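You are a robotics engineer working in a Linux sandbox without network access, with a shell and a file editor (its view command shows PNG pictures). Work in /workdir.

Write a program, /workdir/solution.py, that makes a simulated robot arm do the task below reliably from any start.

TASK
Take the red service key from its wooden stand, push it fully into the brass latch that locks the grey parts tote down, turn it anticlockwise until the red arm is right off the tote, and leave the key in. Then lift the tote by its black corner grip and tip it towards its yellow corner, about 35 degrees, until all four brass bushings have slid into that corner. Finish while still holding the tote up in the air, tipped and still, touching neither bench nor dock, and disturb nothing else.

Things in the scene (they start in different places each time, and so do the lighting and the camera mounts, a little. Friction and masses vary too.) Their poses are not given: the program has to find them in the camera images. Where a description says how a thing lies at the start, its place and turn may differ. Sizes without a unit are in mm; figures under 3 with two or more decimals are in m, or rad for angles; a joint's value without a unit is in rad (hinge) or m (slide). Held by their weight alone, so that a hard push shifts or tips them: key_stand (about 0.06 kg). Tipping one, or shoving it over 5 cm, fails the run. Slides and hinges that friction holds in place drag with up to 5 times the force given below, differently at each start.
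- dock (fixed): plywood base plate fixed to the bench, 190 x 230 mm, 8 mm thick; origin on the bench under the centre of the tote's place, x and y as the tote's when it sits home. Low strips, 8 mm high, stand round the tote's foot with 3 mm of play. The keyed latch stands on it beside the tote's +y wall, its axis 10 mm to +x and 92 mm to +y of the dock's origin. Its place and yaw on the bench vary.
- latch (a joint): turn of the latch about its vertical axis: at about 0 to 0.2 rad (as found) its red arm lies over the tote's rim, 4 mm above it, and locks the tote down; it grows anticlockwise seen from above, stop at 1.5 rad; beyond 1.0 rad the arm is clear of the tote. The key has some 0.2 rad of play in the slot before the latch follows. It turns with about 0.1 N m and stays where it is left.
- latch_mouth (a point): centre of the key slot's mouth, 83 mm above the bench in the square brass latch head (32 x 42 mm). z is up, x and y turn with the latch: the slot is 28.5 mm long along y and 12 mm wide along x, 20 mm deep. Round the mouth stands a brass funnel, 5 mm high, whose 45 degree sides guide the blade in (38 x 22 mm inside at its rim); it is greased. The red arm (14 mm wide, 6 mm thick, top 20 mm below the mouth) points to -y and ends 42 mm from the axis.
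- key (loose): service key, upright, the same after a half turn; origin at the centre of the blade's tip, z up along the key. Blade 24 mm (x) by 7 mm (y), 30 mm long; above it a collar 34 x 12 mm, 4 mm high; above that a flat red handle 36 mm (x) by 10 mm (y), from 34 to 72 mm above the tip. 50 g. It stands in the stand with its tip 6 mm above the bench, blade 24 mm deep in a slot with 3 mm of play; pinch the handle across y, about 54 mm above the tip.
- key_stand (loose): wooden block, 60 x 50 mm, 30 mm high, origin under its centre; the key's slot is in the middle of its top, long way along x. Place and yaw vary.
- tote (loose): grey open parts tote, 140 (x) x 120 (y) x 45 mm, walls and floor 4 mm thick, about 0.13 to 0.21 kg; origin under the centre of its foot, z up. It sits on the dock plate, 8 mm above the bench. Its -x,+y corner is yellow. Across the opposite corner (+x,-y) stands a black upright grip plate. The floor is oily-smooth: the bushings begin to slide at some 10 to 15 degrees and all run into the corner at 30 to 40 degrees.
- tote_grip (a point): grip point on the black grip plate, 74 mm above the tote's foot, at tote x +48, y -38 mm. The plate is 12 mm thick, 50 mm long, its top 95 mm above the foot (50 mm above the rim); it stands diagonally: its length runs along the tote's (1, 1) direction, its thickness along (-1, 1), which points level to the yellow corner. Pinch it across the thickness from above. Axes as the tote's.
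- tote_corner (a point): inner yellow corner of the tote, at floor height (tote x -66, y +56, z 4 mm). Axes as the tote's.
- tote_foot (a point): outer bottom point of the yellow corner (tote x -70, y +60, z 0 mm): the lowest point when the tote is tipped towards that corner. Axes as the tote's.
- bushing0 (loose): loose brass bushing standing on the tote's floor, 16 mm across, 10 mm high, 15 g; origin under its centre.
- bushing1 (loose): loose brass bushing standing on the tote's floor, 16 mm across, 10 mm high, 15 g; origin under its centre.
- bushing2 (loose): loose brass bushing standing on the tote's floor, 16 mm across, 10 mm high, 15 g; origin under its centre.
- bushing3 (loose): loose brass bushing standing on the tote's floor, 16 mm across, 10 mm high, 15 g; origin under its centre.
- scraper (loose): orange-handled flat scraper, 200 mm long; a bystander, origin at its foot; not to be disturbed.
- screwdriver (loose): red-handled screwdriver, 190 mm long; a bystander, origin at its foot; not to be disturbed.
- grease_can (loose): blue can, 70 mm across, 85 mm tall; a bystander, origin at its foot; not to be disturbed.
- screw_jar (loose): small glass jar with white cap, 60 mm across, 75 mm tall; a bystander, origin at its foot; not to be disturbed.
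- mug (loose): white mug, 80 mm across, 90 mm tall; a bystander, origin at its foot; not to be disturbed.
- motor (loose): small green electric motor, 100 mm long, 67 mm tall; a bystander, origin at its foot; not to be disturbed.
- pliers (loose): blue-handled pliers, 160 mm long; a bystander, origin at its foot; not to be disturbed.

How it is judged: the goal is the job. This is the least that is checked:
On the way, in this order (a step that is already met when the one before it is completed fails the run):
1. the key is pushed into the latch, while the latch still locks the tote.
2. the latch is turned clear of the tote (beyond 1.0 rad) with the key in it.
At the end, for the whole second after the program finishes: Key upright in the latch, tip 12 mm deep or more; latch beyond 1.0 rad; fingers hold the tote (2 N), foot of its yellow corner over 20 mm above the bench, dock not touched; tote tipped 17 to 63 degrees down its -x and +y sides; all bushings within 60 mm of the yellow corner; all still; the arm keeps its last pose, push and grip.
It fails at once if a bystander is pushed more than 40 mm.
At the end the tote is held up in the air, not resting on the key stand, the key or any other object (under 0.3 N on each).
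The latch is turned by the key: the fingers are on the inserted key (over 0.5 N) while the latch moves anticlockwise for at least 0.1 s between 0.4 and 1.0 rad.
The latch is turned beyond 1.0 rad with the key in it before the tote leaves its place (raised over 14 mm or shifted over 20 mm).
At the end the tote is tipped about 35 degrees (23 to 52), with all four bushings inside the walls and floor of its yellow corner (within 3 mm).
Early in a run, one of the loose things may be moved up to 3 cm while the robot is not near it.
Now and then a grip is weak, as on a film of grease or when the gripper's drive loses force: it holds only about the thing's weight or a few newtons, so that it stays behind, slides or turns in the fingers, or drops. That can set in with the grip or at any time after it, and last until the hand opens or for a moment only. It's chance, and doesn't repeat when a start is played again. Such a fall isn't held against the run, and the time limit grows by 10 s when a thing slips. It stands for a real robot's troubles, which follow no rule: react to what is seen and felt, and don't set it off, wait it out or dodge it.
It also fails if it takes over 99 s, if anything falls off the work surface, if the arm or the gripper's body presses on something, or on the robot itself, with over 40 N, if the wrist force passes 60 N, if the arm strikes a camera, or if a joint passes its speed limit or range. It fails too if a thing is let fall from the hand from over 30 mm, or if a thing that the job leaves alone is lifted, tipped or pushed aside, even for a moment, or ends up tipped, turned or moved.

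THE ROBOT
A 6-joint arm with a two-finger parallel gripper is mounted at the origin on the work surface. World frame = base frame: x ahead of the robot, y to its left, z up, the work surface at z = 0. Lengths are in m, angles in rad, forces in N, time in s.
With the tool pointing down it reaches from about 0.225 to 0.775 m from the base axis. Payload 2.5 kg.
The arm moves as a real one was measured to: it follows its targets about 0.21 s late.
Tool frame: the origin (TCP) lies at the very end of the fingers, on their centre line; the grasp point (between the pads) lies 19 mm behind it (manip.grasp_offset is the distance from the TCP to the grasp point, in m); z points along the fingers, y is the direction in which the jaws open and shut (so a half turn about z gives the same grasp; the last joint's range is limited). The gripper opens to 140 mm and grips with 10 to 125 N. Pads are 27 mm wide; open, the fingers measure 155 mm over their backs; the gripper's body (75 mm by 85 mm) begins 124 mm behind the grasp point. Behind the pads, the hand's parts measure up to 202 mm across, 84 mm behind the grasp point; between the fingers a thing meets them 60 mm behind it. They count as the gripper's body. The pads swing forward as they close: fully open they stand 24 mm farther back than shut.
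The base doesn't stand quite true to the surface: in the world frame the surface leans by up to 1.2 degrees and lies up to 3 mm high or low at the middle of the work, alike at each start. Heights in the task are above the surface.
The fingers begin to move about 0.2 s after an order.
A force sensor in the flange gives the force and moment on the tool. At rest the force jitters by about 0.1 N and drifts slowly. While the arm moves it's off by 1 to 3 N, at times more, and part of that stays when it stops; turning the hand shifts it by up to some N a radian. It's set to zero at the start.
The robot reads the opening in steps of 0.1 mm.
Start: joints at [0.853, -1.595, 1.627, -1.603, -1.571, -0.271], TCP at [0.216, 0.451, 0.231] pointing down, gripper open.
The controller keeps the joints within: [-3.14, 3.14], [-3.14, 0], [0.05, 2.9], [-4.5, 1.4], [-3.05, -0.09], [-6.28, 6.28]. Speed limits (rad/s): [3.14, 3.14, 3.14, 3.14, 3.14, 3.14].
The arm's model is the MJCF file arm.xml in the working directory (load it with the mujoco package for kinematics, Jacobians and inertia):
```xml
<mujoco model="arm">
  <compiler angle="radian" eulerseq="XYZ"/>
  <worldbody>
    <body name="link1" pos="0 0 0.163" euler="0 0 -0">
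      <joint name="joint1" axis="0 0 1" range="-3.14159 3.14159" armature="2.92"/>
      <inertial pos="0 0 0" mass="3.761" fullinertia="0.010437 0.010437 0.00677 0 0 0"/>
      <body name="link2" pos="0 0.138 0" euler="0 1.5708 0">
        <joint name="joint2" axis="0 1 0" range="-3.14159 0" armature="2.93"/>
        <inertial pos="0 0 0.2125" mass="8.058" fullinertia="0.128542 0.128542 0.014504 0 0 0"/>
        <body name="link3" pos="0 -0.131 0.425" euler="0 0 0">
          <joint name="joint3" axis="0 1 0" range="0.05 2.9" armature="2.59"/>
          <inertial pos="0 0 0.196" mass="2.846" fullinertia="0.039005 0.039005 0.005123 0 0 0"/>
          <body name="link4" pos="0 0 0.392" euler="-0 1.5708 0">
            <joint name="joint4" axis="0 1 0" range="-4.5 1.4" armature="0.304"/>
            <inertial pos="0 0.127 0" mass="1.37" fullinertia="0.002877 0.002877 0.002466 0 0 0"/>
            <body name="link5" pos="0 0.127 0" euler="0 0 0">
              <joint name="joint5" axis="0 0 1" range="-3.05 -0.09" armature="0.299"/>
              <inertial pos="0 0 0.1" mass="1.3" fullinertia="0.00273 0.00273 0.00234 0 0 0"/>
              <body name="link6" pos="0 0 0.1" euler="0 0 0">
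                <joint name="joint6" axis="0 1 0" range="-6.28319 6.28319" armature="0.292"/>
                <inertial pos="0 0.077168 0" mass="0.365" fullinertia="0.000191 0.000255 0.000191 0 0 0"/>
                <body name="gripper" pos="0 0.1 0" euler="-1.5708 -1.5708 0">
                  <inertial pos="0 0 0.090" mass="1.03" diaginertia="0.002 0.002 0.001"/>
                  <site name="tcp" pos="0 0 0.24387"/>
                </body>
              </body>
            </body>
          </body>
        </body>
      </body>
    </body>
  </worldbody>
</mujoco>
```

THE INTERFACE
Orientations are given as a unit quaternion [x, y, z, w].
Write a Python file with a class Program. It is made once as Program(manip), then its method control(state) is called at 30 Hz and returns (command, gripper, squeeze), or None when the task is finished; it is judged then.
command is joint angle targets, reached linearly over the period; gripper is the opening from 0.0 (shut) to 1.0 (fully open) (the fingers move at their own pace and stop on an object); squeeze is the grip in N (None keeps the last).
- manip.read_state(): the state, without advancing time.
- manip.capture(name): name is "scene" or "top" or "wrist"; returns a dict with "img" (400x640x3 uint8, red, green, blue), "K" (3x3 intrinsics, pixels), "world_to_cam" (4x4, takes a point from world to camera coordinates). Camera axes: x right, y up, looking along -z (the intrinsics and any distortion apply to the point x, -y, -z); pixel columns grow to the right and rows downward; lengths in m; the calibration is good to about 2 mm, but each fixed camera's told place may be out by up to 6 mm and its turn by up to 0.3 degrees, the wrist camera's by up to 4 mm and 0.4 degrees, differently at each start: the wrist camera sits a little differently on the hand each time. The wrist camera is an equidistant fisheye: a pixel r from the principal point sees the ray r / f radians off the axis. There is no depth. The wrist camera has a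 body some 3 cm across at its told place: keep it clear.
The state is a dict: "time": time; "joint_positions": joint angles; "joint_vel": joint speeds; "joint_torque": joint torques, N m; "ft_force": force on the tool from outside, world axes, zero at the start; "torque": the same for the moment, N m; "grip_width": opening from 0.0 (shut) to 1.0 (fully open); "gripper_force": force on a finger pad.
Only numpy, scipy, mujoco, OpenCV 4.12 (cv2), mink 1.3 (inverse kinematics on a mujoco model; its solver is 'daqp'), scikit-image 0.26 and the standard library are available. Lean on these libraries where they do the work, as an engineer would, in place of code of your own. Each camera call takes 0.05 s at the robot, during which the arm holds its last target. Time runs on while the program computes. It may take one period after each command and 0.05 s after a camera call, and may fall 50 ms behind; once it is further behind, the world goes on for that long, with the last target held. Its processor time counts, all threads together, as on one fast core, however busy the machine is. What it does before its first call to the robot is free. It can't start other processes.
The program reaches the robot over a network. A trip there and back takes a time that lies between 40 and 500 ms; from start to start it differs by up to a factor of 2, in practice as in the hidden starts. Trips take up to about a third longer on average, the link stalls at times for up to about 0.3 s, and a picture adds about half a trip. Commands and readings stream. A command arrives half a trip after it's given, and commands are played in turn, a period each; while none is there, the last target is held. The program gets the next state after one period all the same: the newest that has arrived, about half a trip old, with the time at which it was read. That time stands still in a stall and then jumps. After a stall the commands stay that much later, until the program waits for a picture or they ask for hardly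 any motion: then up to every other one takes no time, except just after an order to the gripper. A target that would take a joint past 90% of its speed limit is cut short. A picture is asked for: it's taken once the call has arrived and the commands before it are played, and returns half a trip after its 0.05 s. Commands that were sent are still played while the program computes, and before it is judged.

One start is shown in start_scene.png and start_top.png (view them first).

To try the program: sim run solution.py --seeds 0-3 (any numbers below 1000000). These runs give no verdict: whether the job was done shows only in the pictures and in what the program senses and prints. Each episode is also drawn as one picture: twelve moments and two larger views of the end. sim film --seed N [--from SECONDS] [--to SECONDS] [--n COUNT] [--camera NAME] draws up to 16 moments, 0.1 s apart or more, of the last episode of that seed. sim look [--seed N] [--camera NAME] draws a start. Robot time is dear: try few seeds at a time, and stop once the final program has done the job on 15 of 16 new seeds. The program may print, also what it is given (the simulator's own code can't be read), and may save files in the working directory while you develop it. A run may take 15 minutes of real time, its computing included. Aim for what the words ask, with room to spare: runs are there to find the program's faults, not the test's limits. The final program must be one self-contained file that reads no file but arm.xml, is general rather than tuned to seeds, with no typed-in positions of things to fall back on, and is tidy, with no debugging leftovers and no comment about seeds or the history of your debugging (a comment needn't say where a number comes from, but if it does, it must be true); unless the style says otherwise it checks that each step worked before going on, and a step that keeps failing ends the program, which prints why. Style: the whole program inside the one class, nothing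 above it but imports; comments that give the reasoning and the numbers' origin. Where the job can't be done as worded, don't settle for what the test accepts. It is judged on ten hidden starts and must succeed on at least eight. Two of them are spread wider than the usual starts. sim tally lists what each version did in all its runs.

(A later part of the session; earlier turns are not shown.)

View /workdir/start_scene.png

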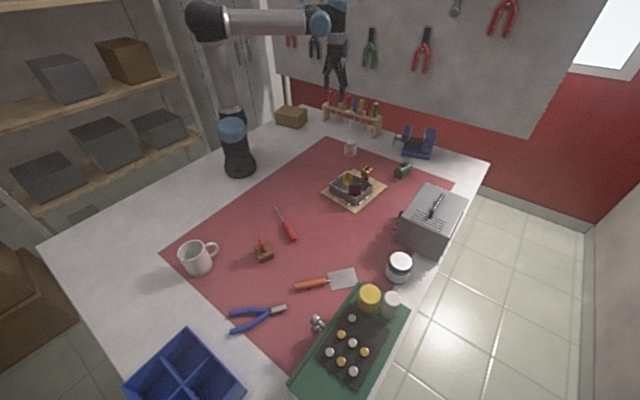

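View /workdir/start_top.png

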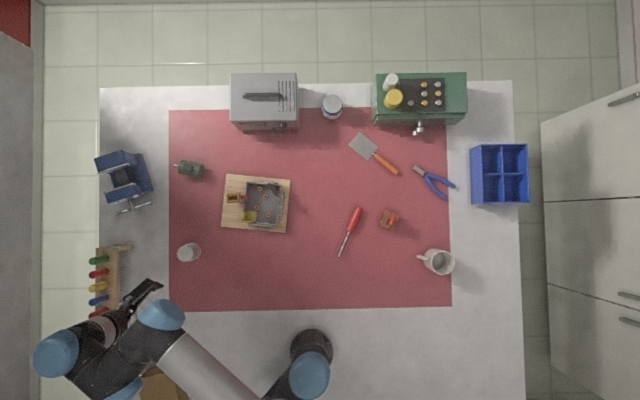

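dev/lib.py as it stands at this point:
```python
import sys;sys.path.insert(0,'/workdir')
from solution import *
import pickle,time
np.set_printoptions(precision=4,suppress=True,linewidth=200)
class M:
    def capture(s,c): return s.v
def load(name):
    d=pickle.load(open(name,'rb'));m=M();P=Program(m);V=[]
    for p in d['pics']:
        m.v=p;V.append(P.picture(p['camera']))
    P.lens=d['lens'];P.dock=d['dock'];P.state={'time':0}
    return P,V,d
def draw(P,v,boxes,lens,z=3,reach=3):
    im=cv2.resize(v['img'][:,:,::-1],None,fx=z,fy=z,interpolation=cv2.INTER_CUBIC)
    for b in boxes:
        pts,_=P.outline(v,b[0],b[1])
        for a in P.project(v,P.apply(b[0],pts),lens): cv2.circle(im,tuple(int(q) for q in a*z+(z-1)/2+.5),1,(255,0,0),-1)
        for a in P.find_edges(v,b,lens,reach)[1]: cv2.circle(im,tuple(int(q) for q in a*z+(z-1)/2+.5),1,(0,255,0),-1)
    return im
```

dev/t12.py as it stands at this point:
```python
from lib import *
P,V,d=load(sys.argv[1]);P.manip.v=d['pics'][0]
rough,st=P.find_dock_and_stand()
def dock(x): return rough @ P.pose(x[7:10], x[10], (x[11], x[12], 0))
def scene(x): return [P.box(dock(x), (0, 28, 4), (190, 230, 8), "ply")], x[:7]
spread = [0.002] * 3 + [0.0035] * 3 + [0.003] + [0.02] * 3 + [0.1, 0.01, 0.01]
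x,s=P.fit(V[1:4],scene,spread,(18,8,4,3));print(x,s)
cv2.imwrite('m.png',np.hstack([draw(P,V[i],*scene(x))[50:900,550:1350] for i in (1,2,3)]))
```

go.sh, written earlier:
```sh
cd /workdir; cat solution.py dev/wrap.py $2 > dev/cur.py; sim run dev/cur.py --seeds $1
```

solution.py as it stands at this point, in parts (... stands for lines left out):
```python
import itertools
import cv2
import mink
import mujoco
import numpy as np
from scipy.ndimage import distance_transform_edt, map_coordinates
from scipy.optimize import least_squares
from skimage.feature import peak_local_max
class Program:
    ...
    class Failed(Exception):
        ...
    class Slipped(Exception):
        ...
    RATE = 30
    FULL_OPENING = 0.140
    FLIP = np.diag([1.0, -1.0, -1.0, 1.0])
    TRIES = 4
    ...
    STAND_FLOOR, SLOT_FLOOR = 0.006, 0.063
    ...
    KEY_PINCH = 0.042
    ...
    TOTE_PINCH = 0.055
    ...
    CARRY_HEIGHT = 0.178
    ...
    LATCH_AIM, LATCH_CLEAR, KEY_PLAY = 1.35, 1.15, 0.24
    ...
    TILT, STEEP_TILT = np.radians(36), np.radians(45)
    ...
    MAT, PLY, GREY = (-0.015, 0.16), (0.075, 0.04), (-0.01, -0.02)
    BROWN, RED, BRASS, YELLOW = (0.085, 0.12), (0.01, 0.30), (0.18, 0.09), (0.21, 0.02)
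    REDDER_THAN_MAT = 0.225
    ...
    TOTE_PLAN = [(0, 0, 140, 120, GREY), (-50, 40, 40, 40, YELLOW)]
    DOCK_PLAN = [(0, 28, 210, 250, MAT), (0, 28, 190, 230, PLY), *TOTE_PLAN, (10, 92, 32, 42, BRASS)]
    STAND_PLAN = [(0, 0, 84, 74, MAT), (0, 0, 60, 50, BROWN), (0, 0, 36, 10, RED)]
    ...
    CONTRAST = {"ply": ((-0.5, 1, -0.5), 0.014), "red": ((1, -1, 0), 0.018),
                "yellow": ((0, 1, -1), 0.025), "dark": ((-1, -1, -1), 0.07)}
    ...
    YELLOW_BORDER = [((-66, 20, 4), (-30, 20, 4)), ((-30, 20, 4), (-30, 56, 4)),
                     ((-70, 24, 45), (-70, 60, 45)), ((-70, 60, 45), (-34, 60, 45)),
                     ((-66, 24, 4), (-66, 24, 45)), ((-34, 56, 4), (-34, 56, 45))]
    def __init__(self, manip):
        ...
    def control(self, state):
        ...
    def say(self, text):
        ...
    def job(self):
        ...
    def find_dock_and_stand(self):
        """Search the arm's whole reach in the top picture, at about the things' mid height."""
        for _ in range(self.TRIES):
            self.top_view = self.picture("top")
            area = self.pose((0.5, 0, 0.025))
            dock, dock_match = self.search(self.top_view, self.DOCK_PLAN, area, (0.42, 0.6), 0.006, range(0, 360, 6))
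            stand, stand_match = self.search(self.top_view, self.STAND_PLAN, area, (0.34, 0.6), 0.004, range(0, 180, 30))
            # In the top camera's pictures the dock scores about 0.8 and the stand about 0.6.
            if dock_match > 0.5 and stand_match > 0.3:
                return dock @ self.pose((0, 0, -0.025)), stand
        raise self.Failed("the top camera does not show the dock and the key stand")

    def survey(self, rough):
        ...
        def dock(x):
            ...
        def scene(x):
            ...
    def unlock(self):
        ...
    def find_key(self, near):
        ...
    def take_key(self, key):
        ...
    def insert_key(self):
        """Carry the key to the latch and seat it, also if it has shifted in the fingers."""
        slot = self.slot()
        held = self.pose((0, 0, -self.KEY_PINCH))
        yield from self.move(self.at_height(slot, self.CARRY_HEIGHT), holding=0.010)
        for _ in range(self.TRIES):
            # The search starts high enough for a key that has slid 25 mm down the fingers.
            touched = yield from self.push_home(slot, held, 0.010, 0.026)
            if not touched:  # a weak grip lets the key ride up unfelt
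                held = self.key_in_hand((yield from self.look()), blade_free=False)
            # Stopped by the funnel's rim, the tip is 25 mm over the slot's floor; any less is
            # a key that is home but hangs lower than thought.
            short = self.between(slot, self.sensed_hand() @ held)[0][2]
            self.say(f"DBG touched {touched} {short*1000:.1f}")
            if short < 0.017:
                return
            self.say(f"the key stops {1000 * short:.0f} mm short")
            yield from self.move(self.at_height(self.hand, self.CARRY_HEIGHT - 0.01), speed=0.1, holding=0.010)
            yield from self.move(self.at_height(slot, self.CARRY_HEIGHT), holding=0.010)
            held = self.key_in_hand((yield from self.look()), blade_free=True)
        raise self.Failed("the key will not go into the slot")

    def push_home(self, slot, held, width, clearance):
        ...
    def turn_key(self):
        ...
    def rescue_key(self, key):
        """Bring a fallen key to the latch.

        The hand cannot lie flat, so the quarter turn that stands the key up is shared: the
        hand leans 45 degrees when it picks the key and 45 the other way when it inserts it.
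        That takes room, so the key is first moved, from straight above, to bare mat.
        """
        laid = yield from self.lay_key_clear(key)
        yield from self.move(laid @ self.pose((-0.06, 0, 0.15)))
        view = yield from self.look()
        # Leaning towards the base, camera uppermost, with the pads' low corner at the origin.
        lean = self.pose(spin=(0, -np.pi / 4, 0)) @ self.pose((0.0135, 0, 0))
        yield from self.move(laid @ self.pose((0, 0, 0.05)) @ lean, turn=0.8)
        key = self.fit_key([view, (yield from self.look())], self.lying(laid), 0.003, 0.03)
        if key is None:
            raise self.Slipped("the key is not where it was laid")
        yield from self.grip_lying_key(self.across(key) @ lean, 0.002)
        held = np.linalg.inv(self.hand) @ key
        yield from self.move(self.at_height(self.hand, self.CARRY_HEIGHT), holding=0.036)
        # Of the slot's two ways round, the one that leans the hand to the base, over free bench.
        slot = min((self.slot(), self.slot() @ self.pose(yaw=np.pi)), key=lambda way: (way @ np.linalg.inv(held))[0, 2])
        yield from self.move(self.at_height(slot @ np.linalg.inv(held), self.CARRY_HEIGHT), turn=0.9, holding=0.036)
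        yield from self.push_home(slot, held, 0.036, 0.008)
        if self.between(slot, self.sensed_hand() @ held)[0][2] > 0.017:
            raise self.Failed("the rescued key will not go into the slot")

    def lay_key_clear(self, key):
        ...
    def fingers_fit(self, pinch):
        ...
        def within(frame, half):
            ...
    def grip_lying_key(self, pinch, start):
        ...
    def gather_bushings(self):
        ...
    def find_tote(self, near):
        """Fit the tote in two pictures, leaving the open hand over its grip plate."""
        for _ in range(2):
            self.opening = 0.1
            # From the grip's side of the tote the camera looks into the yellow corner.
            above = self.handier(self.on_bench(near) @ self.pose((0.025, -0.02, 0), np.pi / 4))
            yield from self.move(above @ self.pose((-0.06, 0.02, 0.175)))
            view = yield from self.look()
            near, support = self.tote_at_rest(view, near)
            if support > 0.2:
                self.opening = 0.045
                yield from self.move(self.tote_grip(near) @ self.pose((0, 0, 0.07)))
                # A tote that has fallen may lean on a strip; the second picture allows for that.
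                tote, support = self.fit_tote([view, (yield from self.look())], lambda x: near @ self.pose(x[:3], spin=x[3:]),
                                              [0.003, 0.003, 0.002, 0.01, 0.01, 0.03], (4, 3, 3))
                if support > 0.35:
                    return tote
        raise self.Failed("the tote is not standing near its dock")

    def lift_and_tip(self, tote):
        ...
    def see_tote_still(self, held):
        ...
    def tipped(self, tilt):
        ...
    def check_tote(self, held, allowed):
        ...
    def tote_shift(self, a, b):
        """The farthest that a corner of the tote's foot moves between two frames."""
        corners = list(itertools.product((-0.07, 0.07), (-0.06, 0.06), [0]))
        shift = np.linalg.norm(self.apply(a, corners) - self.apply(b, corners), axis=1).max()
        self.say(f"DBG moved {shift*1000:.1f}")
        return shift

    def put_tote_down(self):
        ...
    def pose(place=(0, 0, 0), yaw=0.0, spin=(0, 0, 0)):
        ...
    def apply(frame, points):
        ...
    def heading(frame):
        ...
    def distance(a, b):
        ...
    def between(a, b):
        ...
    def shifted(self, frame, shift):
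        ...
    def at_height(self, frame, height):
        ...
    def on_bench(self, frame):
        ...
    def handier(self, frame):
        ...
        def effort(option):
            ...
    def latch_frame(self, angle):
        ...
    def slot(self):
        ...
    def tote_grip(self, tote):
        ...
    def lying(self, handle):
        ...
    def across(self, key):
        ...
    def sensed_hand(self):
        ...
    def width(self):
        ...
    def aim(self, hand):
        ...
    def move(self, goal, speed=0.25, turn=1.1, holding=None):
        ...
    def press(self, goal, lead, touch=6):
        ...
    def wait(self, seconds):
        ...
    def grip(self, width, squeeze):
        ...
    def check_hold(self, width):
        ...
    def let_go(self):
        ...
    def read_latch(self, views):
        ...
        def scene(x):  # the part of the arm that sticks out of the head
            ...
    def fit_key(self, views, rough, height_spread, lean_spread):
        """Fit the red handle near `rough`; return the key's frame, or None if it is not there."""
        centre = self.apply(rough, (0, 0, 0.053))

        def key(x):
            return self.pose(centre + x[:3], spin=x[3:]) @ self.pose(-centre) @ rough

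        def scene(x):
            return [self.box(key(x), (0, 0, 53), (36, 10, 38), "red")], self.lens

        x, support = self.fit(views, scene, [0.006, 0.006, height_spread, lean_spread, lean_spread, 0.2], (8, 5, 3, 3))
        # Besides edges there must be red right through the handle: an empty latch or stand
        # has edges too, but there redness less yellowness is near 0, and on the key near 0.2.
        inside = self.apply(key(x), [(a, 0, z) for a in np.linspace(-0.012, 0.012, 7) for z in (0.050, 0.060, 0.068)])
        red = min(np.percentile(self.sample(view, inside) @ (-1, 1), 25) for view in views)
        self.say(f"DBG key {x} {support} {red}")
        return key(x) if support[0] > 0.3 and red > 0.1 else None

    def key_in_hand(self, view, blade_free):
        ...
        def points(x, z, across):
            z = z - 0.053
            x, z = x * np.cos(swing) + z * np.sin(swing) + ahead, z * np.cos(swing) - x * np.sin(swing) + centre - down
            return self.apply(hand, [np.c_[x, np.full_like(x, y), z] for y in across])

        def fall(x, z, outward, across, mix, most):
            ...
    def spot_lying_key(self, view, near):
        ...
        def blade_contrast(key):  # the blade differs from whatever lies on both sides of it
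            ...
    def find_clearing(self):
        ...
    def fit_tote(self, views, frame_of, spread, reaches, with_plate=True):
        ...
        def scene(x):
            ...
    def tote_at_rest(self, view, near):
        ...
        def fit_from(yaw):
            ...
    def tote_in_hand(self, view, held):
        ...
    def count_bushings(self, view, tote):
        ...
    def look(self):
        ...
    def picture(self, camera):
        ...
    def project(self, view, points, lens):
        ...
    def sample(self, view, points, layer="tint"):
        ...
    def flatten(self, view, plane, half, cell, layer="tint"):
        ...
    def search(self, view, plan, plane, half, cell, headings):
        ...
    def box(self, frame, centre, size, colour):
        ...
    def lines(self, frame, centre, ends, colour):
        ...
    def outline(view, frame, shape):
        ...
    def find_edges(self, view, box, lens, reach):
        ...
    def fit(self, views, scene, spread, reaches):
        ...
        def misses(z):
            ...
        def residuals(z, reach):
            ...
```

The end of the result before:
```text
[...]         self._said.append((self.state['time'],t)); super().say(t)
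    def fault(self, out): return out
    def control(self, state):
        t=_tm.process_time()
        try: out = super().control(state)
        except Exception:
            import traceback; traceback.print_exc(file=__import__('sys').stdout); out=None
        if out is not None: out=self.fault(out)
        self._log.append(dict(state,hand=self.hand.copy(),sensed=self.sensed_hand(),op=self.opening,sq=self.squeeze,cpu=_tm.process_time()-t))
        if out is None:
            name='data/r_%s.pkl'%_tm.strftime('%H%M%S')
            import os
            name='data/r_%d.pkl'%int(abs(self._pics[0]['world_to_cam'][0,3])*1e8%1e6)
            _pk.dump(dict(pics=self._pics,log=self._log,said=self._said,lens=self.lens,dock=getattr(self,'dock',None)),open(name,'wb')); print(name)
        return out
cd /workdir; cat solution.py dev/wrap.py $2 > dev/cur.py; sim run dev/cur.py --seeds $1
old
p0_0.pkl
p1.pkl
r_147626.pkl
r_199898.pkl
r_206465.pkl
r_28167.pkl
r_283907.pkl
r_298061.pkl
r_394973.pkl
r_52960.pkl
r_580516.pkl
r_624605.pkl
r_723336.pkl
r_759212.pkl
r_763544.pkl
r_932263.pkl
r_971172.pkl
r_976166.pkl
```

```bash
cd /workdir && cat > dev/t12.py <<'E'
from lib import *
import glob
H=np.linalg.inv(Program.pose((.048,-.038,.055),np.pi/4))
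for f in sorted(glob.glob('data/r_*.pkl')):
    try: P,V,d=load(f)
    except Exception as e: print(f,e);continue
    if not any('held still' in t for _,t in d['said']): continue
    P.say=lambda t:print('   ',[ (a,b) for a,b in eval(t[12:])]) if 'bush' in t else 0
    i=-1
    P.sensed_hand=lambda:V[i]['hand'];h,s=P.tote_in_hand(V[i],H);print(f,P.count_bushings(V[i],V[i]['hand']@h))
E
cd dev && cd .. && PYTHONPATH=dev python dev/t12.py
```

```text
Traceback (most recent call last):
  File "/workdir/dev/t12.py", line 1, in <module>
    from lib import *
  File "/workdir/dev/lib.py", line 2, in <module>
    from solution import *
  File "/workdir/solution.py", line 3, in <module>
    import cv2
ModuleNotFoundError: No module named 'cv2'
```

```bash
cd /workdir && which -a python python3; which sim; file $(which sim); python3 -c "import cv2; print(cv2.__version__)"; ls /opt /usr/local/bin 2>/dev/null; head -3 dev/ev.py; grep -rl "python" /tmp/bash_jobs.$UID/ 2>/dev/null | head
```

```text
/bin/python
/bin/python3
/bin/sim
4.12.0
/opt:
app
gl
rq
si
tools
workcell
import pickle,sys,numpy as np
# per-grip summary: force and width changes
for f in sys.argv[1:]:
/tmp/bash_jobs.1000/31592bbd92b0/stdout
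bash: file: command not found
```

```bash
cd /workdir && python dev/t12.py
```

```text
    [([-0.042, 0.048], 0.6), ([-0.058, 0.048], 0.59), ([-0.026, 0.048], 0.59), ([-0.058, 0.032], 0.59)]
data/r_147626.pkl 4
    [([-0.041, 0.048], 0.56), ([-0.058, 0.048], 0.53), ([-0.058, 0.032], 0.52), ([-0.026, 0.048], 0.48), ([-0.045, 0.031], 0.02)]
data/r_199898.pkl 4
    [([-0.058, 0.032], 0.59), ([-0.042, 0.048], 0.49), ([-0.027, 0.049], 0.41), ([-0.058, 0.05], 0.32)]
data/r_206465.pkl 4
    [([-0.059, 0.032], 0.54), ([-0.042, 0.048], 0.44), ([-0.026, 0.048], 0.4), ([-0.059, 0.049], 0.26)]
data/r_283907.pkl 4
    [([-0.042, 0.048], 0.78), ([-0.059, 0.048], 0.76), ([-0.059, 0.032], 0.71), ([-0.027, 0.048], 0.64)]
data/r_298061.pkl 4
    [([-0.059, 0.032], 0.52), ([-0.041, 0.049], 0.36), ([-0.025, 0.047], 0.29), ([-0.058, 0.05], 0.2)]
data/r_394973.pkl 4
    [([-0.059, 0.048], 0.76), ([-0.042, 0.049], 0.74), ([-0.025, 0.048], 0.65), ([-0.058, 0.032], 0.61), ([-0.026, 0.061], 0.01)]
data/r_52960.pkl 4
    [([-0.059, 0.032], 0.7), ([-0.026, 0.048], 0.7), ([-0.042, 0.048], 0.65), ([-0.058, 0.049], 0.62)]
data/r_624605.pkl 4
    [([-0.059, 0.048], 0.84), ([-0.042, 0.048], 0.78), ([-0.027, 0.048], 0.74), ([-0.059, 0.032], 0.72)]
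data/r_723336.pkl 4
    [([-0.059, 0.032], 0.4), ([-0.041, 0.049], 0.33), ([-0.058, 0.048], 0.27), ([-0.025, 0.048], 0.24)]
data/r_971172.pkl 4
    [([-0.058, 0.032], 0.67), ([-0.043, 0.049], 0.55), ([-0.058, 0.05], 0.33), ([-0.027, 0.049], 0.21)]
data/r_976166.pkl 4
```

```bash
cd /workdir && cat dev/f.py; sim tally | tail -40
```

```text

_B2=Program
class Program(_B2):
    _n=0;_t=None;_sw=False
    def grip(self,w,s):
        if s==15 and not self._sw:
            self._sw=True;h=self.hand
            yield from self.move(h@self.pose((0,0,.015),spin=(0,-.25,0))@self.pose((0,0,-.015)))
            yield from self.wait(.3)
            yield from super().grip(w,s)
            yield from self.move(self.shifted(self.hand,(0,0,.04)))
            yield from self.move(self.shifted(h,(0,0,.06)))
            return
        yield from super().grip(w,s)
        if s==70 and self._t is None: self._t=self._n
    def fault(self,out):
        self._n+=1
        if self._t is not None and self._t<=self._n<self._t+26: return out[0],12.3/140,out[2]
        return out
versions 1-1: 1 runs
version 2, dev/probe1.py: 1 runs, on seeds 0; peak wrist force 1 N, highest fall 0 mm, largest shift of a thing to be left alone 0 mm
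version 3, dev/cur.py: 1 runs, on seeds 1; peak wrist force 9 N, highest fall 1 mm, largest shift of a thing to be left alone 0 mm
version 4, dev/cur.py: 3 runs, on seeds 2-4; peak wrist force 21 N, highest fall 145 mm, largest shift of a thing to be left alone 0 mm
version 5, dev/cur.py: 3 runs, on seeds 2-4; peak wrist force 24 N, highest fall 1 mm, largest shift of a thing to be left alone 0 mm
version 6, dev/cur.py: 2 runs, on seeds 4-5; peak wrist force 56 N, highest fall 109 mm, largest shift of a thing to be left alone 131 mm
version 7, dev/cur.py: 2 runs, on seeds 4-5; peak wrist force 35 N, highest fall 110 mm, largest shift of a thing to be left alone 148 mm
version 8, dev/cur.py: 8 runs, on seeds 6-13; peak wrist force 21 N, highest fall 1 mm, largest shift of a thing to be left alone 0 mm
version 9, dev/cur.py: 2 runs, on seeds 12-13; peak wrist force 20 N, highest fall 8 mm, largest shift of a thing to be left alone 0 mm
version 10, dev/cur.py: 1 runs, on seeds 14; peak wrist force 31 N, highest fall 0 mm, largest shift of a thing to be left alone 0 mm
version 11, dev/cur.py: 1 runs, on seeds 15; peak wrist force 25 N, highest fall 80 mm, largest shift of a thing to be left alone 3 mm
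version 12, dev/cur.py: 1 runs, on seeds 14; peak wrist force 25 N, highest fall 1 mm, largest shift of a thing to be left alone 0 mm
version 13, dev/cur.py: 1 runs, on seeds 16; peak wrist force 35 N, highest fall 1 mm, largest shift of a thing to be left alone 0 mm
The program as it stands hasn't run.
```

```bash
cd /workdir && sim film --seed 4 --n 16 --camera top; sim film --seed 5 --n 16 --camera top; ls -t | head -20; sim --help 2>&1 | head -40
```

```text
picture: /workdir/pics/part_1_4.png
picture: /workdir/pics/part_2_5.png
pics
solution.py
dev
data
m.png
m1.png
arm.xml
start_scene.png
start_top.png
usage: sim [-h] {run,look,film,tally} ...

positional arguments:
  {run,look,film,tally}

options:
  -h, --help            show this help message and exit
```

View /workdir/pics/part_1_4.png

View /workdir/pics/part_2_5.png

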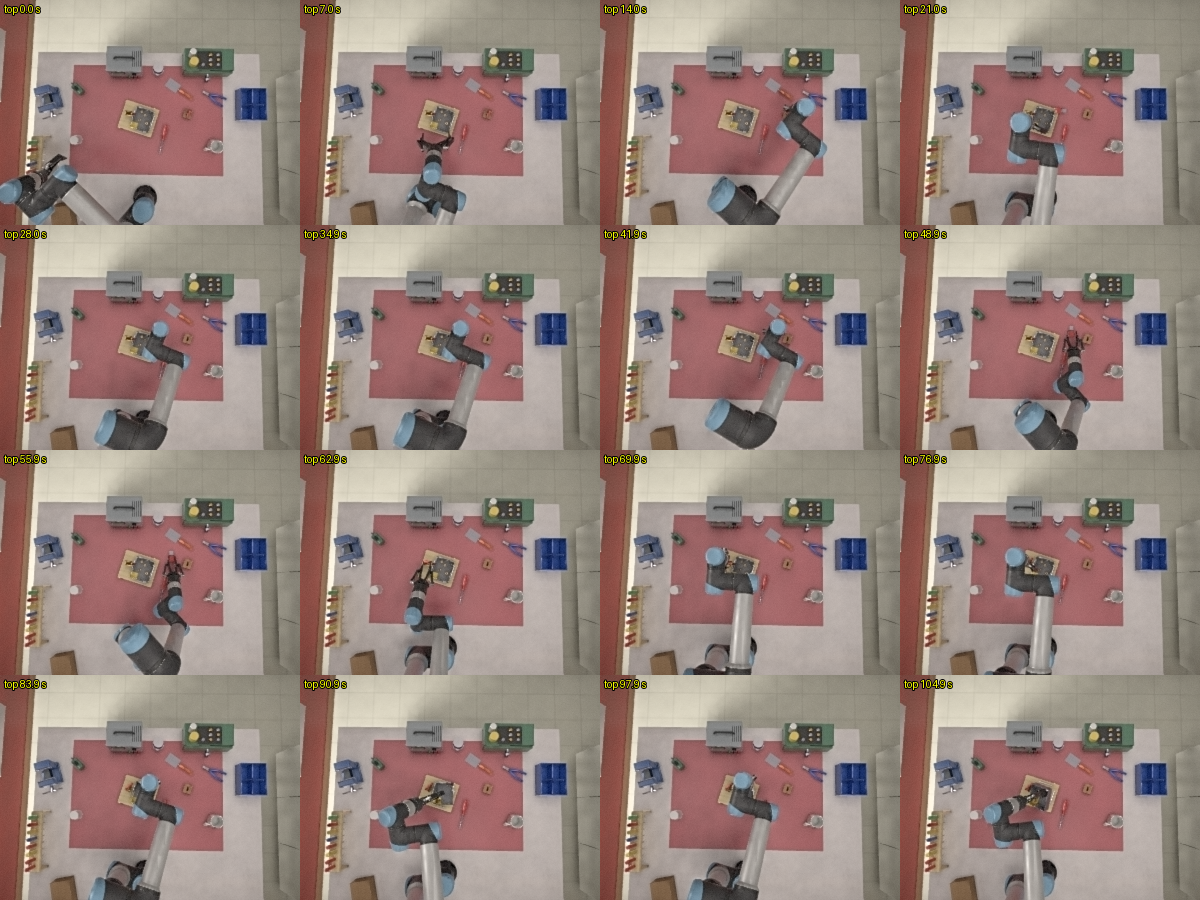

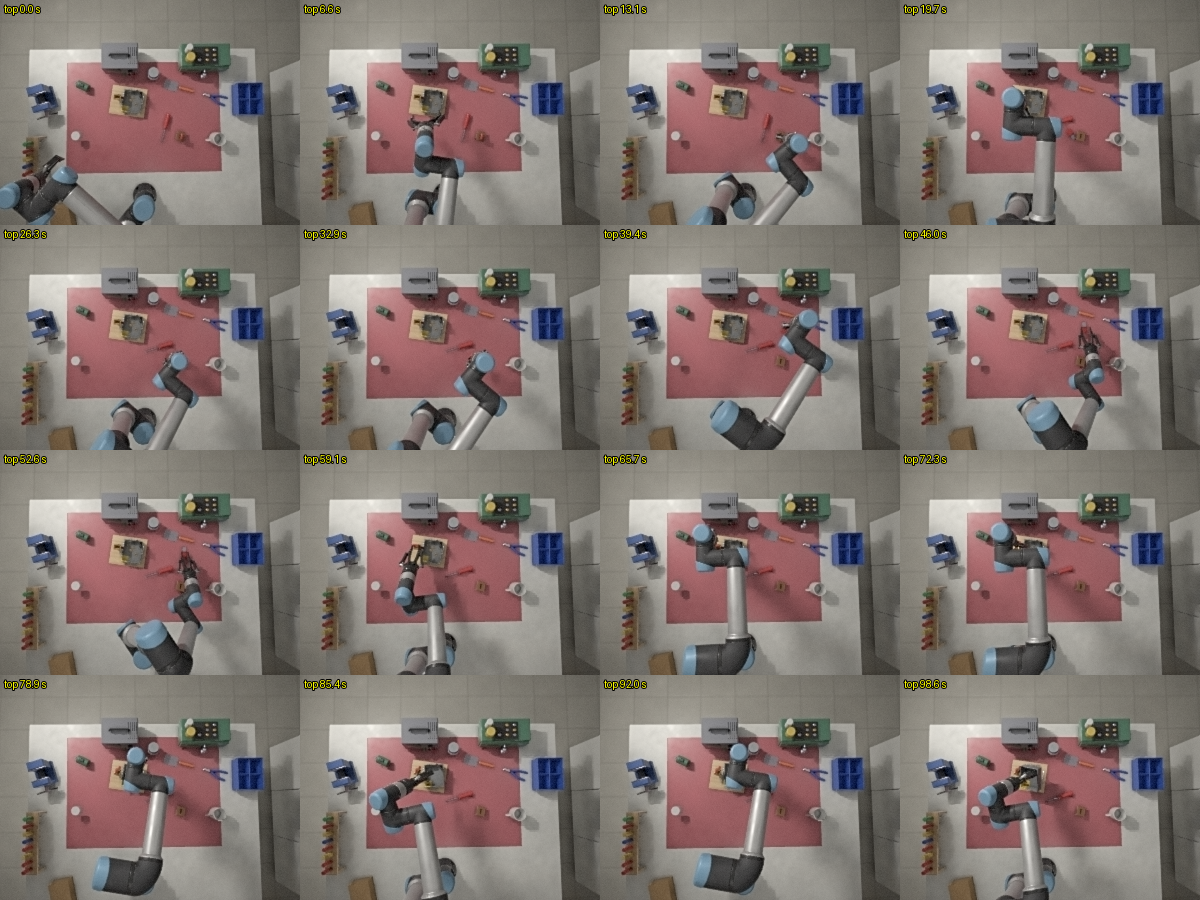

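```bash
cd /workdir && sim film --seed 5 --from 17.5 --to 20.5 --n 16 --camera scene
```

```text
picture: /workdir/pics/part_3_5.png
```

View /workdir/pics/part_3_5.png

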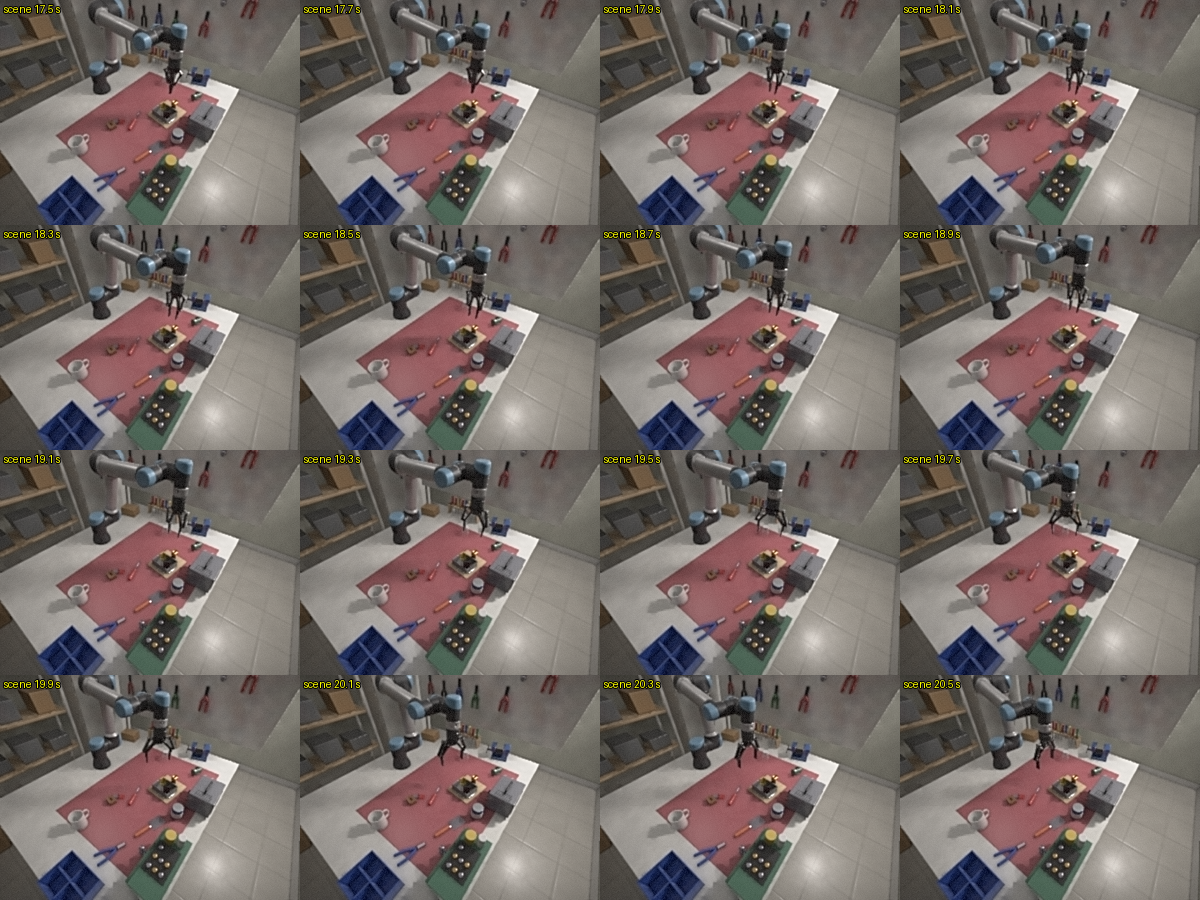

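```bash
cd /workdir && sim film --seed 5 --from 15.9 --to 17.4 --n 16 --camera scene && python - <<'E'
import cv2,glob,os,numpy as np
f=max(glob.glob('pics/part_*'),key=os.path.getmtime);im=cv2.imread(f);h,w=im.shape[:2];H,W=h//4,w//4
t=[cv2.resize(im[r*H+40:r*H+160,c*W+70:c*W+220],None,fx=2.4,fy=2.4,interpolation=cv2.INTER_CUBIC) for r in range(4) for c in range(4)]
cv2.imwrite('m.png',np.vstack([np.hstack(t[i*4:i*4+4]) for i in range(4)]))
E
```

View /workdir/m.png

```text
picture: /workdir/pics/part_4_5.png
```

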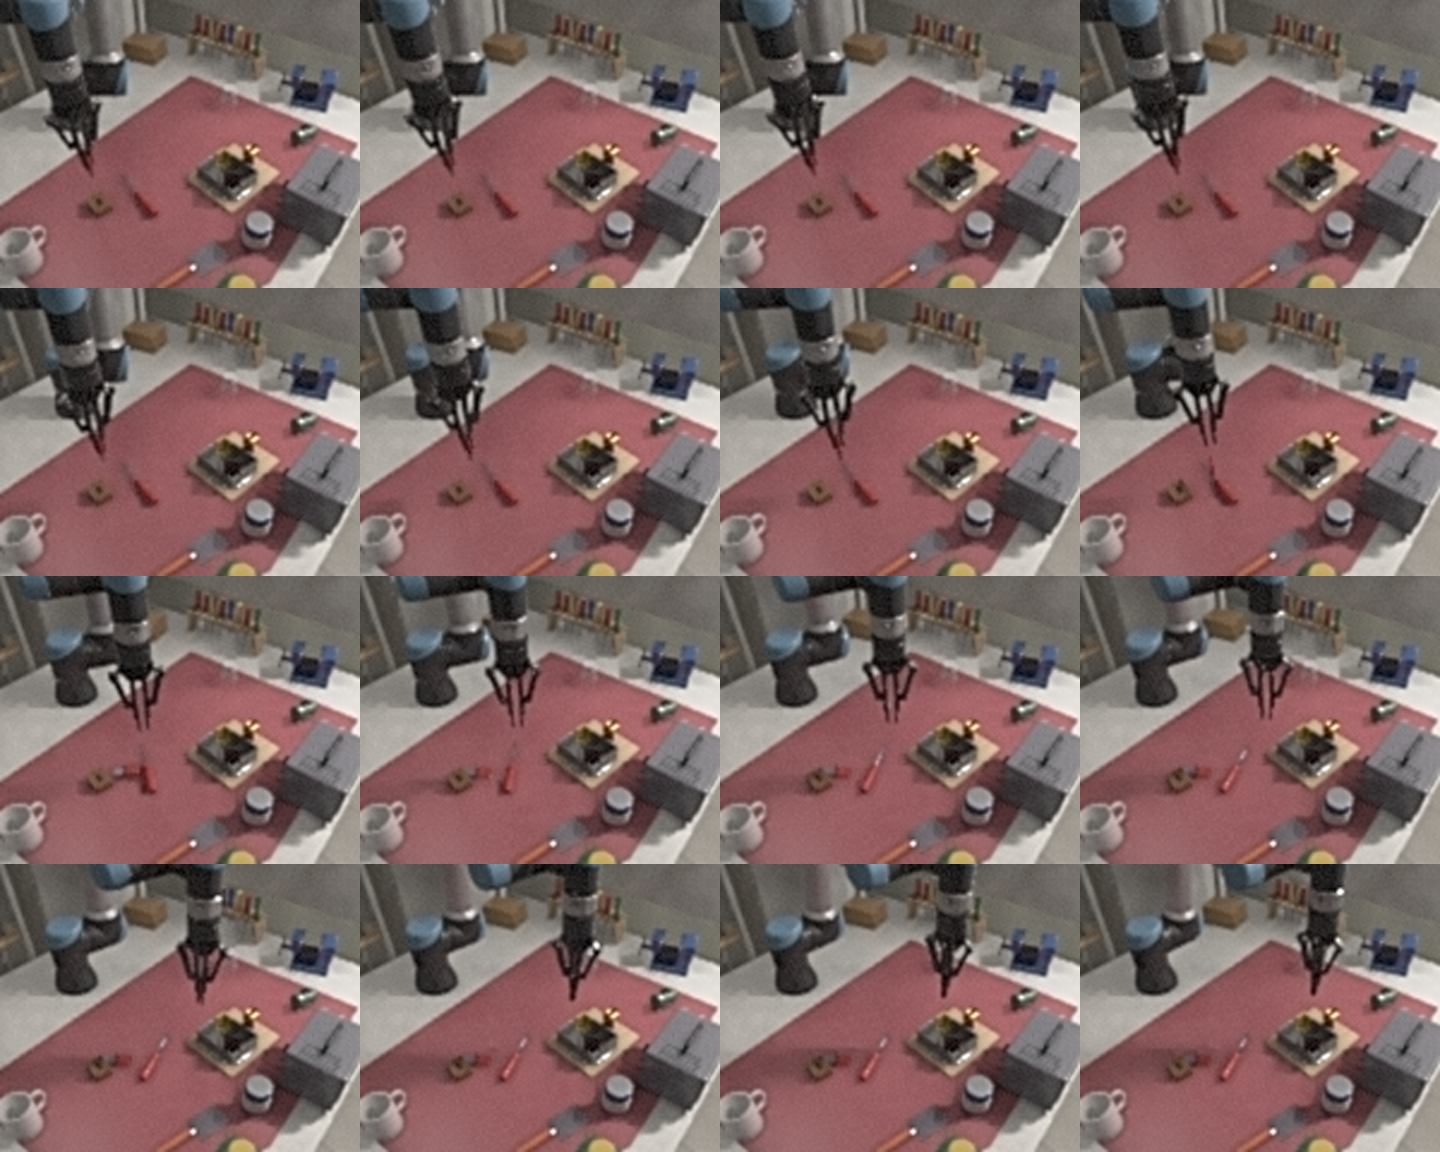

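```bash
cd /workdir && bash dev/go.sh 17 dev/f.py 2>&1 | cut -c1-220
```

```text
seed 17: ran (64.67 s, 0.94 s of it while the program computed)
  peaks (forces smoothed over 0.04 s; joint_speed as a share of its limit): {'wrist_N': 28.01, 'joint_speed': 0.59}
  printed:
      9.2 s  DBG latch 0.1324942249088828 [0.8864]
      9.2 s  dock found, latch at 0.13 rad
     12.5 s  DBG key [ 0.0011  0.0003 -0.0001  0.0221 -0.0251  0.0196] [1.] 0.2877879028674215
     14.4 s  DBG key [ 0.0001  0.0005  0.0037 -0.0138  0.0004 -0.0153] [0.9038] 0.2485063010826707
     14.4 s  key in the stand, latch at 0.13 rad
     24.6 s  DBG touched True 23.9
     24.6 s  the key stops 24 mm short
     26.5 s  DBG in hand -0.0015 -0.004 0.27 0.70
     31.9 s  DBG touched True 4.3
     34.8 s  DBG latch 0.11665624258441705 [0.8636]
     34.8 s  DBG key [ 0.001   0.003  -0.      0.0012  0.0163  0.0192] [0.7692] 0.23048932969686575
     34.8 s  key in the latch, latch at 0.12 rad
     41.8 s  DBG latch 1.3612246901071292 [0.8182]
     41.8 s  DBG key [ 0.0007  0.0013 -0.      0.0114 -0.0055 -0.0716] [0.7885] 0.24281999794766307
     41.8 s  key in the latch, latch at 1.36 rad
     43.9 s  DBG tote [-0.0031  0.0028  0.0892] [0.9865 0.6771 0.2778]
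     43.9 s  DBG tote [-0.0031  0.003   0.0048] [0.9865 0.6562 0.2917]
     43.9 s  DBG tote [-0.0029  0.0036 -0.0727] [0.9865 0.6667 0.4583]
     45.7 s  DBG tote [ 0.0004 -0.      0.0029 -0.003  -0.0003 -0.0007] [0.9527 0.6771 0.4375]
     49.2 s  DBG tote [ 0.0004  0.0001 -0.0212 -0.0004] [0.9459 0.5417]
     49.2 s  DBG moved 21.3
     49.2 s  slip: the tote has moved in the fingers
     52.8 s  DBG tote [-0.0023  0.0021  0.0852] [0.9865 0.7188 0.2639]
     52.8 s  DBG tote [-0.0023  0.0021 -0.0019] [0.9865 0.7188 0.2639]
     52.8 s  DBG tote [-0.0023  0.0021 -0.089 ] [0.9865 0.7188 0.2639]
     54.5 s  DBG tote [ 0.0001  0.      0.002   0.0004 -0.0008 -0.0015] [0.9459 0.7031 0.3958]
     58.0 s  DBG tote [0.0007 0.0003 0.0006 0.0037] [1.     0.6354]
     58.0 s  DBG moved 1.2
     58.0 s  tote lifted
     62.2 s  DBG tote [ 0.     -0.0001  0.0002 -0.    ] [0.9324 0.5312]
     62.2 s  DBG moved 0.2
     63.1 s  DBG tote [ 0.     -0.0001  0.0001  0.0019] [0.9189 0.5417]
     63.1 s  DBG moved 0.3
     63.1 s  DBG moved 0.2
     63.1 s  DBG bushing [([-0.042, 0.049], 0.77), ([-0.026, 0.048], 0.73), ([-0.059, 0.048], 0.72), ([-0.059, 0.032], 0.65)]
     63.1 s  tote held still at 36 degrees, 4 bushings in the yellow corner
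    data/r_17909.pkl
seed 17 drawn, picture: /workdir/pics/film_28_17.png
1 run
```

```bash
cd /workdir && cp solution.py dev/solution_dbg.py && python - <<'E'
import re
s=open('solution.py').read()
def rep(a,b):
    global s
    assert s.count(a)==1,(a,s.count(a))
    s=s.replace(a,b)
rep('''        shift = np.linalg.norm(self.apply(a, corners) - self.apply(b, corners), axis=1).max()
        self.say(f"DBG moved {shift*1000:.1f}")
        return shift
''','''        return np.linalg.norm(self.apply(a, corners) - self.apply(b, corners), axis=1).max()
''')
s=''.join(l for l in s.splitlines(True) if 'DBG' not in l)
open('solution.py','w').write(s)
E
awk 'length>115{print FILENAME": "FNR": "length": "$0}' solution.py; python -m pyflakes solution.py 2>&1 | head; tail -5 solution.py; for c in MAT PLY GREY BROWN RED BRASS YELLOW REDDER_THAN_MAT STAND_FLOOR SLOT_FLOOR KEY_PLAY LATCH_CLEAR STEEP_TILT; do echo $c $(grep -cw $c solution.py); done; grep -o 'def [a-z_]*' solution.py | cut -c5- | while read f; do n=$(grep -cw $f solution.py); [ $n -lt 2 ] && echo unused $f; done
```

```text
solution.py: 110: 117:             dock, dock_match = self.search(self.top_view, self.DOCK_PLAN, area, (0.42, 0.6), 0.006, range(0, 360, 6))
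solution.py: 111: 121:             stand, stand_match = self.search(self.top_view, self.STAND_PLAN, area, (0.34, 0.6), 0.004, range(0, 180, 30))
solution.py: 280: 120:         slot = min((self.slot(), self.slot() @ self.pose(yaw=np.pi)), key=lambda way: (way @ np.linalg.inv(held))[0, 2])
solution.py: 281: 116:         yield from self.move(self.at_height(slot @ np.linalg.inv(held), self.CARRY_HEIGHT), turn=0.9, holding=0.036)
solution.py: 355: 126:                 tote, support = self.fit_tote([view, (yield from self.look())], lambda x: near @ self.pose(x[:3], spin=x[3:]),
solution.py: 624: 119:         x, support = self.fit(views, scene, [0.006, 0.006, height_spread, lean_spread, lean_spread, 0.2], (8, 5, 3, 3))
solution.py: 627: 118:         inside = self.apply(key(x), [(a, 0, z) for a in np.linspace(-0.012, 0.012, 7) for z in (0.050, 0.060, 0.068)])
solution.py: 639: 116:         ahead, down, swing = (a.ravel() for a in np.mgrid[-0.009:0.0091:0.0015, -0.03:0.029:0.002, -0.54:0.55:0.03])
solution.py: 643: 119:             x, z = x * np.cos(swing) + z * np.sin(swing) + ahead, z * np.cos(swing) - x * np.sin(swing) + centre - down
solution.py: 681: 132:             lines = self.apply(key, [[(x, 0.003, z) for z in np.linspace(0.004, 0.030, 9)] for x in (-0.019, -0.006, 0.006, 0.019)])
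solution.py: 709: 121:                 parts.append(self.box(tote @ self.pose((0.048, -0.038, 0), np.pi / 4), (0, 0, 70), (50, 12, 50), "dark"))
solution.py: 819: 123:             _, best, _, (col, row) = cv2.minMaxLoc(covariance / np.sqrt(variance * np.tensordot(weight, paint ** 2).sum()))
solution.py: 888: 117:             return [np.concatenate([((self.project(view, self.apply(box[0], points), lens) - pixels) * normal).sum(1)
            boxes, lens = scene(z[:n] * spread)
            edges = [[self.find_edges(view, box, lens, reach) for view in views] for box in boxes]
            z = least_squares(residuals, z, args=(reach,), method="lm", max_nfev=6 * (len(z) + 1), ftol=1e-3).x
        support = [np.sum(abs(miss) < 1.5) / sum(e[3] for e in seen) for miss, seen in zip(misses(z), edges)]
        return z[:n] * spread, np.array(support)
MAT 3
PLY 2
GREY 2
BROWN 2
RED 2
BRASS 2
YELLOW 2
REDDER_THAN_MAT 2
STAND_FLOOR 2
SLOT_FLOOR 2
KEY_PLAY 3
LATCH_CLEAR 2
STEEP_TILT 2
unused __init__
```

```bash
cd /workdir && python - <<'E'
s=open('solution.py').read()
def rep(a,b):
    global s
    assert s.count(a)==1,(a,s.count(a))
    s=s.replace(a,b)
rep('''        for _ in range(self.TRIES):
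            self.top_view = self.picture("top")
            area = self.pose((0.5, 0, 0.025))
            dock, dock_match = self.search(self.top_view, self.DOCK_PLAN, area, (0.42, 0.6), 0.006, range(0, 360, 6))
            stand, stand_match = self.search(self.top_view, self.STAND_PLAN, area, (0.34, 0.6), 0.004, range(0, 180, 30))
''','''        area = self.pose((0.5, 0, 0.025))
        for _ in range(self.TRIES):
            view = self.top_view = self.picture("top")
            dock, dock_match = self.search(view, self.DOCK_PLAN, area, (0.42, 0.6), 0.006, range(0, 360, 6))
            stand, stand_match = self.search(view, self.STAND_PLAN, area, (0.34, 0.6), 0.004, range(0, 180, 30))
''')
rep('''        held = np.linalg.inv(self.hand) @ key
        yield from self.move(self.at_height(self.hand, self.CARRY_HEIGHT), holding=0.036)
''','''        held, to_hand = np.linalg.inv(self.hand) @ key, np.linalg.inv(key) @ self.hand
        yield from self.move(self.at_height(self.hand, self.CARRY_HEIGHT), holding=0.036)
''')
rep('''key=lambda way: (way @ np.linalg.inv(held))[0, 2])
        yield from self.move(self.at_height(slot @ np.linalg.inv(held), self.CARRY_HEIGHT), turn=0.9, holding=0.036)''',
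'''key=lambda way: (way @ to_hand)[0, 2])
        yield from self.move(self.at_height(slot @ to_hand, self.CARRY_HEIGHT), turn=0.9, holding=0.036)''')
rep('''                tote, support = self.fit_tote([view, (yield from self.look())], lambda x: near @ self.pose(x[:3], spin=x[3:]),
''','''                views = [view, (yield from self.look())]
                tote, support = self.fit_tote(views, lambda x: near @ self.pose(x[:3], spin=x[3:]),
''')
rep('''        x, support = self.fit(views, scene, [0.006, 0.006, height_spread, lean_spread, lean_spread, 0.2], (8, 5, 3, 3))
''','''        spread = [0.006, 0.006, height_spread, lean_spread, lean_spread, 0.2]
        x, support = self.fit(views, scene, spread, (8, 5, 3, 3))
''')
rep('''        inside = self.apply(key(x), [(a, 0, z) for a in np.linspace(-0.012, 0.012, 7) for z in (0.050, 0.060, 0.068)])
''','''        inside = self.apply(key(x), list(itertools.product(np.linspace(-0.012, 0.012, 7), [0], (0.05, 0.06, 0.068))))
'''.replace("        inside = self.apply(key(x), list(itertools.product(np.linspace(-0.012, 0.012, 7), [0], (0.05, 0.06, 0.068))))\n",
"        spots = list(itertools.product(np.linspace(-0.012, 0.012, 7), [0], (0.050, 0.060, 0.068)))\n"))
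rep('''self.sample(view, inside) @ (-1, 1), 25)''','''self.sample(view, self.apply(key(x), spots)) @ (-1, 1), 25)''')
rep('''        ahead, down, swing = (a.ravel() for a in np.mgrid[-0.009:0.0091:0.0015, -0.03:0.029:0.002, -0.54:0.55:0.03])
''','''        ahead, down, swing = np.mgrid[-0.009:0.0091:0.0015, -0.03:0.029:0.002, -0.54:0.55:0.03].reshape(3, -1)
        cos, sin = np.cos(swing), np.sin(swing)
''')
rep('''            z = z - 0.053
            x, z = x * np.cos(swing) + z * np.sin(swing) + ahead, z * np.cos(swing) - x * np.sin(swing) + centre - down
''','''            x, z = x * cos + (z - 0.053) * sin + ahead, (z - 0.053) * cos - x * sin + centre - down
''')
rep('''            lines = self.apply(key, [[(x, 0.003, z) for z in np.linspace(0.004, 0.030, 9)] for x in (-0.019, -0.006, 0.006, 0.019)])
            colour = self.sample(view, lines, "rgb")
''','''            lines = [[(x, 0.003, z) for z in np.linspace(0.004, 0.030, 9)] for x in (-0.019, -0.006, 0.006, 0.019)]
            colour = self.sample(view, self.apply(key, lines), "rgb")
''')
rep('''                parts.append(self.box(tote @ self.pose((0.048, -0.038, 0), np.pi / 4), (0, 0, 70), (50, 12, 50), "dark"))
''','''                plate = tote @ self.pose((0.048, -0.038, 0), np.pi / 4)
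                parts.append(self.box(plate, (0, 0, 70), (50, 12, 50), "dark"))
''')
rep('''            _, best, _, (col, row) = cv2.minMaxLoc(covariance / np.sqrt(variance * np.tensordot(weight, paint ** 2).sum()))
''','''            plan_variance = np.tensordot(weight, paint ** 2).sum()
            _, best, _, (col, row) = cv2.minMaxLoc(covariance / np.sqrt(variance * plan_variance))
''')
rep('''            return [np.concatenate([((self.project(view, self.apply(box[0], points), lens) - pixels) * normal).sum(1)
                                    for view, (points, pixels, normal, _) in zip(views, seen)]) + shrink
                    for box, seen, shrink in zip(boxes, edges, z[n:])]
''','''            return [np.concatenate([((self.project(view, self.apply(frame, points), lens) - pixels) * normal).sum(1)
                                    for view, (points, pixels, normal, _) in zip(views, seen)]) + shrink
                    for (frame, _, _), seen, shrink in zip(boxes, edges, z[n:])]
''')
rep('''            self.opening = 0.1
''','''            self.opening = 0.1  # wide enough to keep the fingers out of the picture of the tote
''')
open('solution.py','w').write(s)
E
awk 'length>116{print FNR": "length}' solution.py
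cat > dev/t13.py <<'E'
from lib import *
import glob
for f in sorted(glob.glob('data/r_*.pkl')):
    d=pickle.load(open(f,'rb'))
    if d['dock'] is None: continue
    L=d['log'];q=np.array([l['joint_positions'] for l in L])
    k=[l for l in L if l['sq']==15]
    print(f,d['dock'][:2,3],'yaw %.0f'%np.degrees(Program.heading(d['dock'])),'stand',k[0]['hand'][:2,3] if k else '', q.min(0).round(1),q.max(0).round(1))
E
python dev/t13.py
```

```text
data/r_147626.pkl [0.5317 0.1787] yaw -5 stand [ 0.6329 -0.2263] [-0.6 -1.9  1.3 -2.4 -2.2 -1.7] [ 0.9 -1.1  2.3 -1.6 -1.4  1.9]
data/r_17909.pkl [0.6187 0.0905] yaw -5 stand [ 0.461  -0.4116] [-1.1 -1.7  1.2 -2.4 -2.1 -1.7] [ 0.9 -1.1  2.2 -1.6 -1.4  1.8]
data/r_199898.pkl [0.5448 0.1748] yaw 12 stand [ 0.3992 -0.1843] [-0.8 -2.   1.5 -2.4 -2.1 -1.7] [ 0.9 -1.2  2.3 -1.6 -1.4  1.5]
data/r_206465.pkl [0.5101 0.004 ] yaw -6 stand [ 0.5022 -0.337 ] [-1.  -2.1  1.5 -2.4 -2.  -1.7] [ 0.9 -1.2  2.4 -1.6 -1.3  1.4]
data/r_28167.pkl [0.5962 0.0713] yaw -9 stand [ 0.3704 -0.2344] [-1.  -2.   1.3 -3.2 -2.1 -3.8] [ 0.9 -1.1  2.3 -1.6 -0.9  1.6]
data/r_283907.pkl [0.5318 0.142 ] yaw -10 stand [ 0.4591 -0.2562] [-0.8 -1.9  1.5 -2.4 -2.2 -1.7] [ 0.9 -1.3  2.3 -1.6 -1.4  1.8]
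data/r_298061.pkl [0.6205 0.1956] yaw -11 stand [ 0.4596 -0.239 ] [-0.8 -1.8  1.1 -2.4 -2.2 -1.7] [ 0.9 -1.   2.1 -1.6 -1.4  1.8]
data/r_394973.pkl [0.5141 0.0893] yaw -18 stand [ 0.5381 -0.3203] [-0.8 -2.   1.4 -3.4 -2.2 -1.7] [ 0.9 -1.2  2.4 -1.6 -1.1  3.6]
data/r_52960.pkl [0.4501 0.0993] yaw -13 stand [ 0.529  -0.2712] [-0.7 -2.2  1.5 -2.2 -2.2 -1.7] [ 0.9 -1.3  2.4 -1.6 -1.4  1.8]
data/r_580516.pkl [0.5433 0.0489] yaw 18 stand  [-0.7 -2.   1.6 -2.6 -1.9 -1.3] [ 0.9 -1.2  2.3 -1.6 -1.3  1.2]
data/r_624605.pkl [0.5637 0.0343] yaw -19 stand [ 0.5688 -0.1654] [-0.5 -1.9  1.4 -2.4 -2.2 -1.7] [ 0.9 -1.3  2.3 -1.6 -1.4  1.7]
data/r_723336.pkl [0.5167 0.0203] yaw -14 stand [ 0.4911 -0.2045] [-0.7 -2.   1.6 -2.3 -2.1 -1.7] [ 0.9 -1.4  2.4 -1.6 -1.4  1.7]
data/r_759212.pkl [0.5131 0.1903] yaw 3 stand [ 0.4421 -0.2149] [-0.8 -1.9  1.5 -2.3 -2.1 -1.7] [ 0.9 -1.3  2.3 -1.6 -1.4  1.7]
data/r_763544.pkl [0.4953 0.025 ] yaw -16 stand [ 0.5372 -0.2665] [-0.8 -2.1  1.5 -3.4 -2.2 -3.1] [ 0.9 -1.2  2.5 -1.6 -1.   1.6]
data/r_932263.pkl [0.6063 0.1449] yaw -16 stand [ 0.4674 -0.2271] [-0.7 -1.8  1.2 -2.4 -2.2 -1.7] [ 0.9 -1.1  2.1 -1.6 -1.4  1.8]
data/r_971172.pkl [0.5219 0.0134] yaw 9 stand [ 0.4517 -0.3178] [-0.9 -2.   1.6 -2.6 -1.9 -1.7] [ 0.9 -1.3  2.4 -1.6 -1.4  1.3]
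data/r_976166.pkl [ 0.6501 -0.0268] yaw 15 stand [ 0.5312 -0.3472] [-0.8 -1.7  1.1 -2.7 -1.8 -1.7] [ 0.9 -1.   2.1 -1.5 -1.3  1.4]
```

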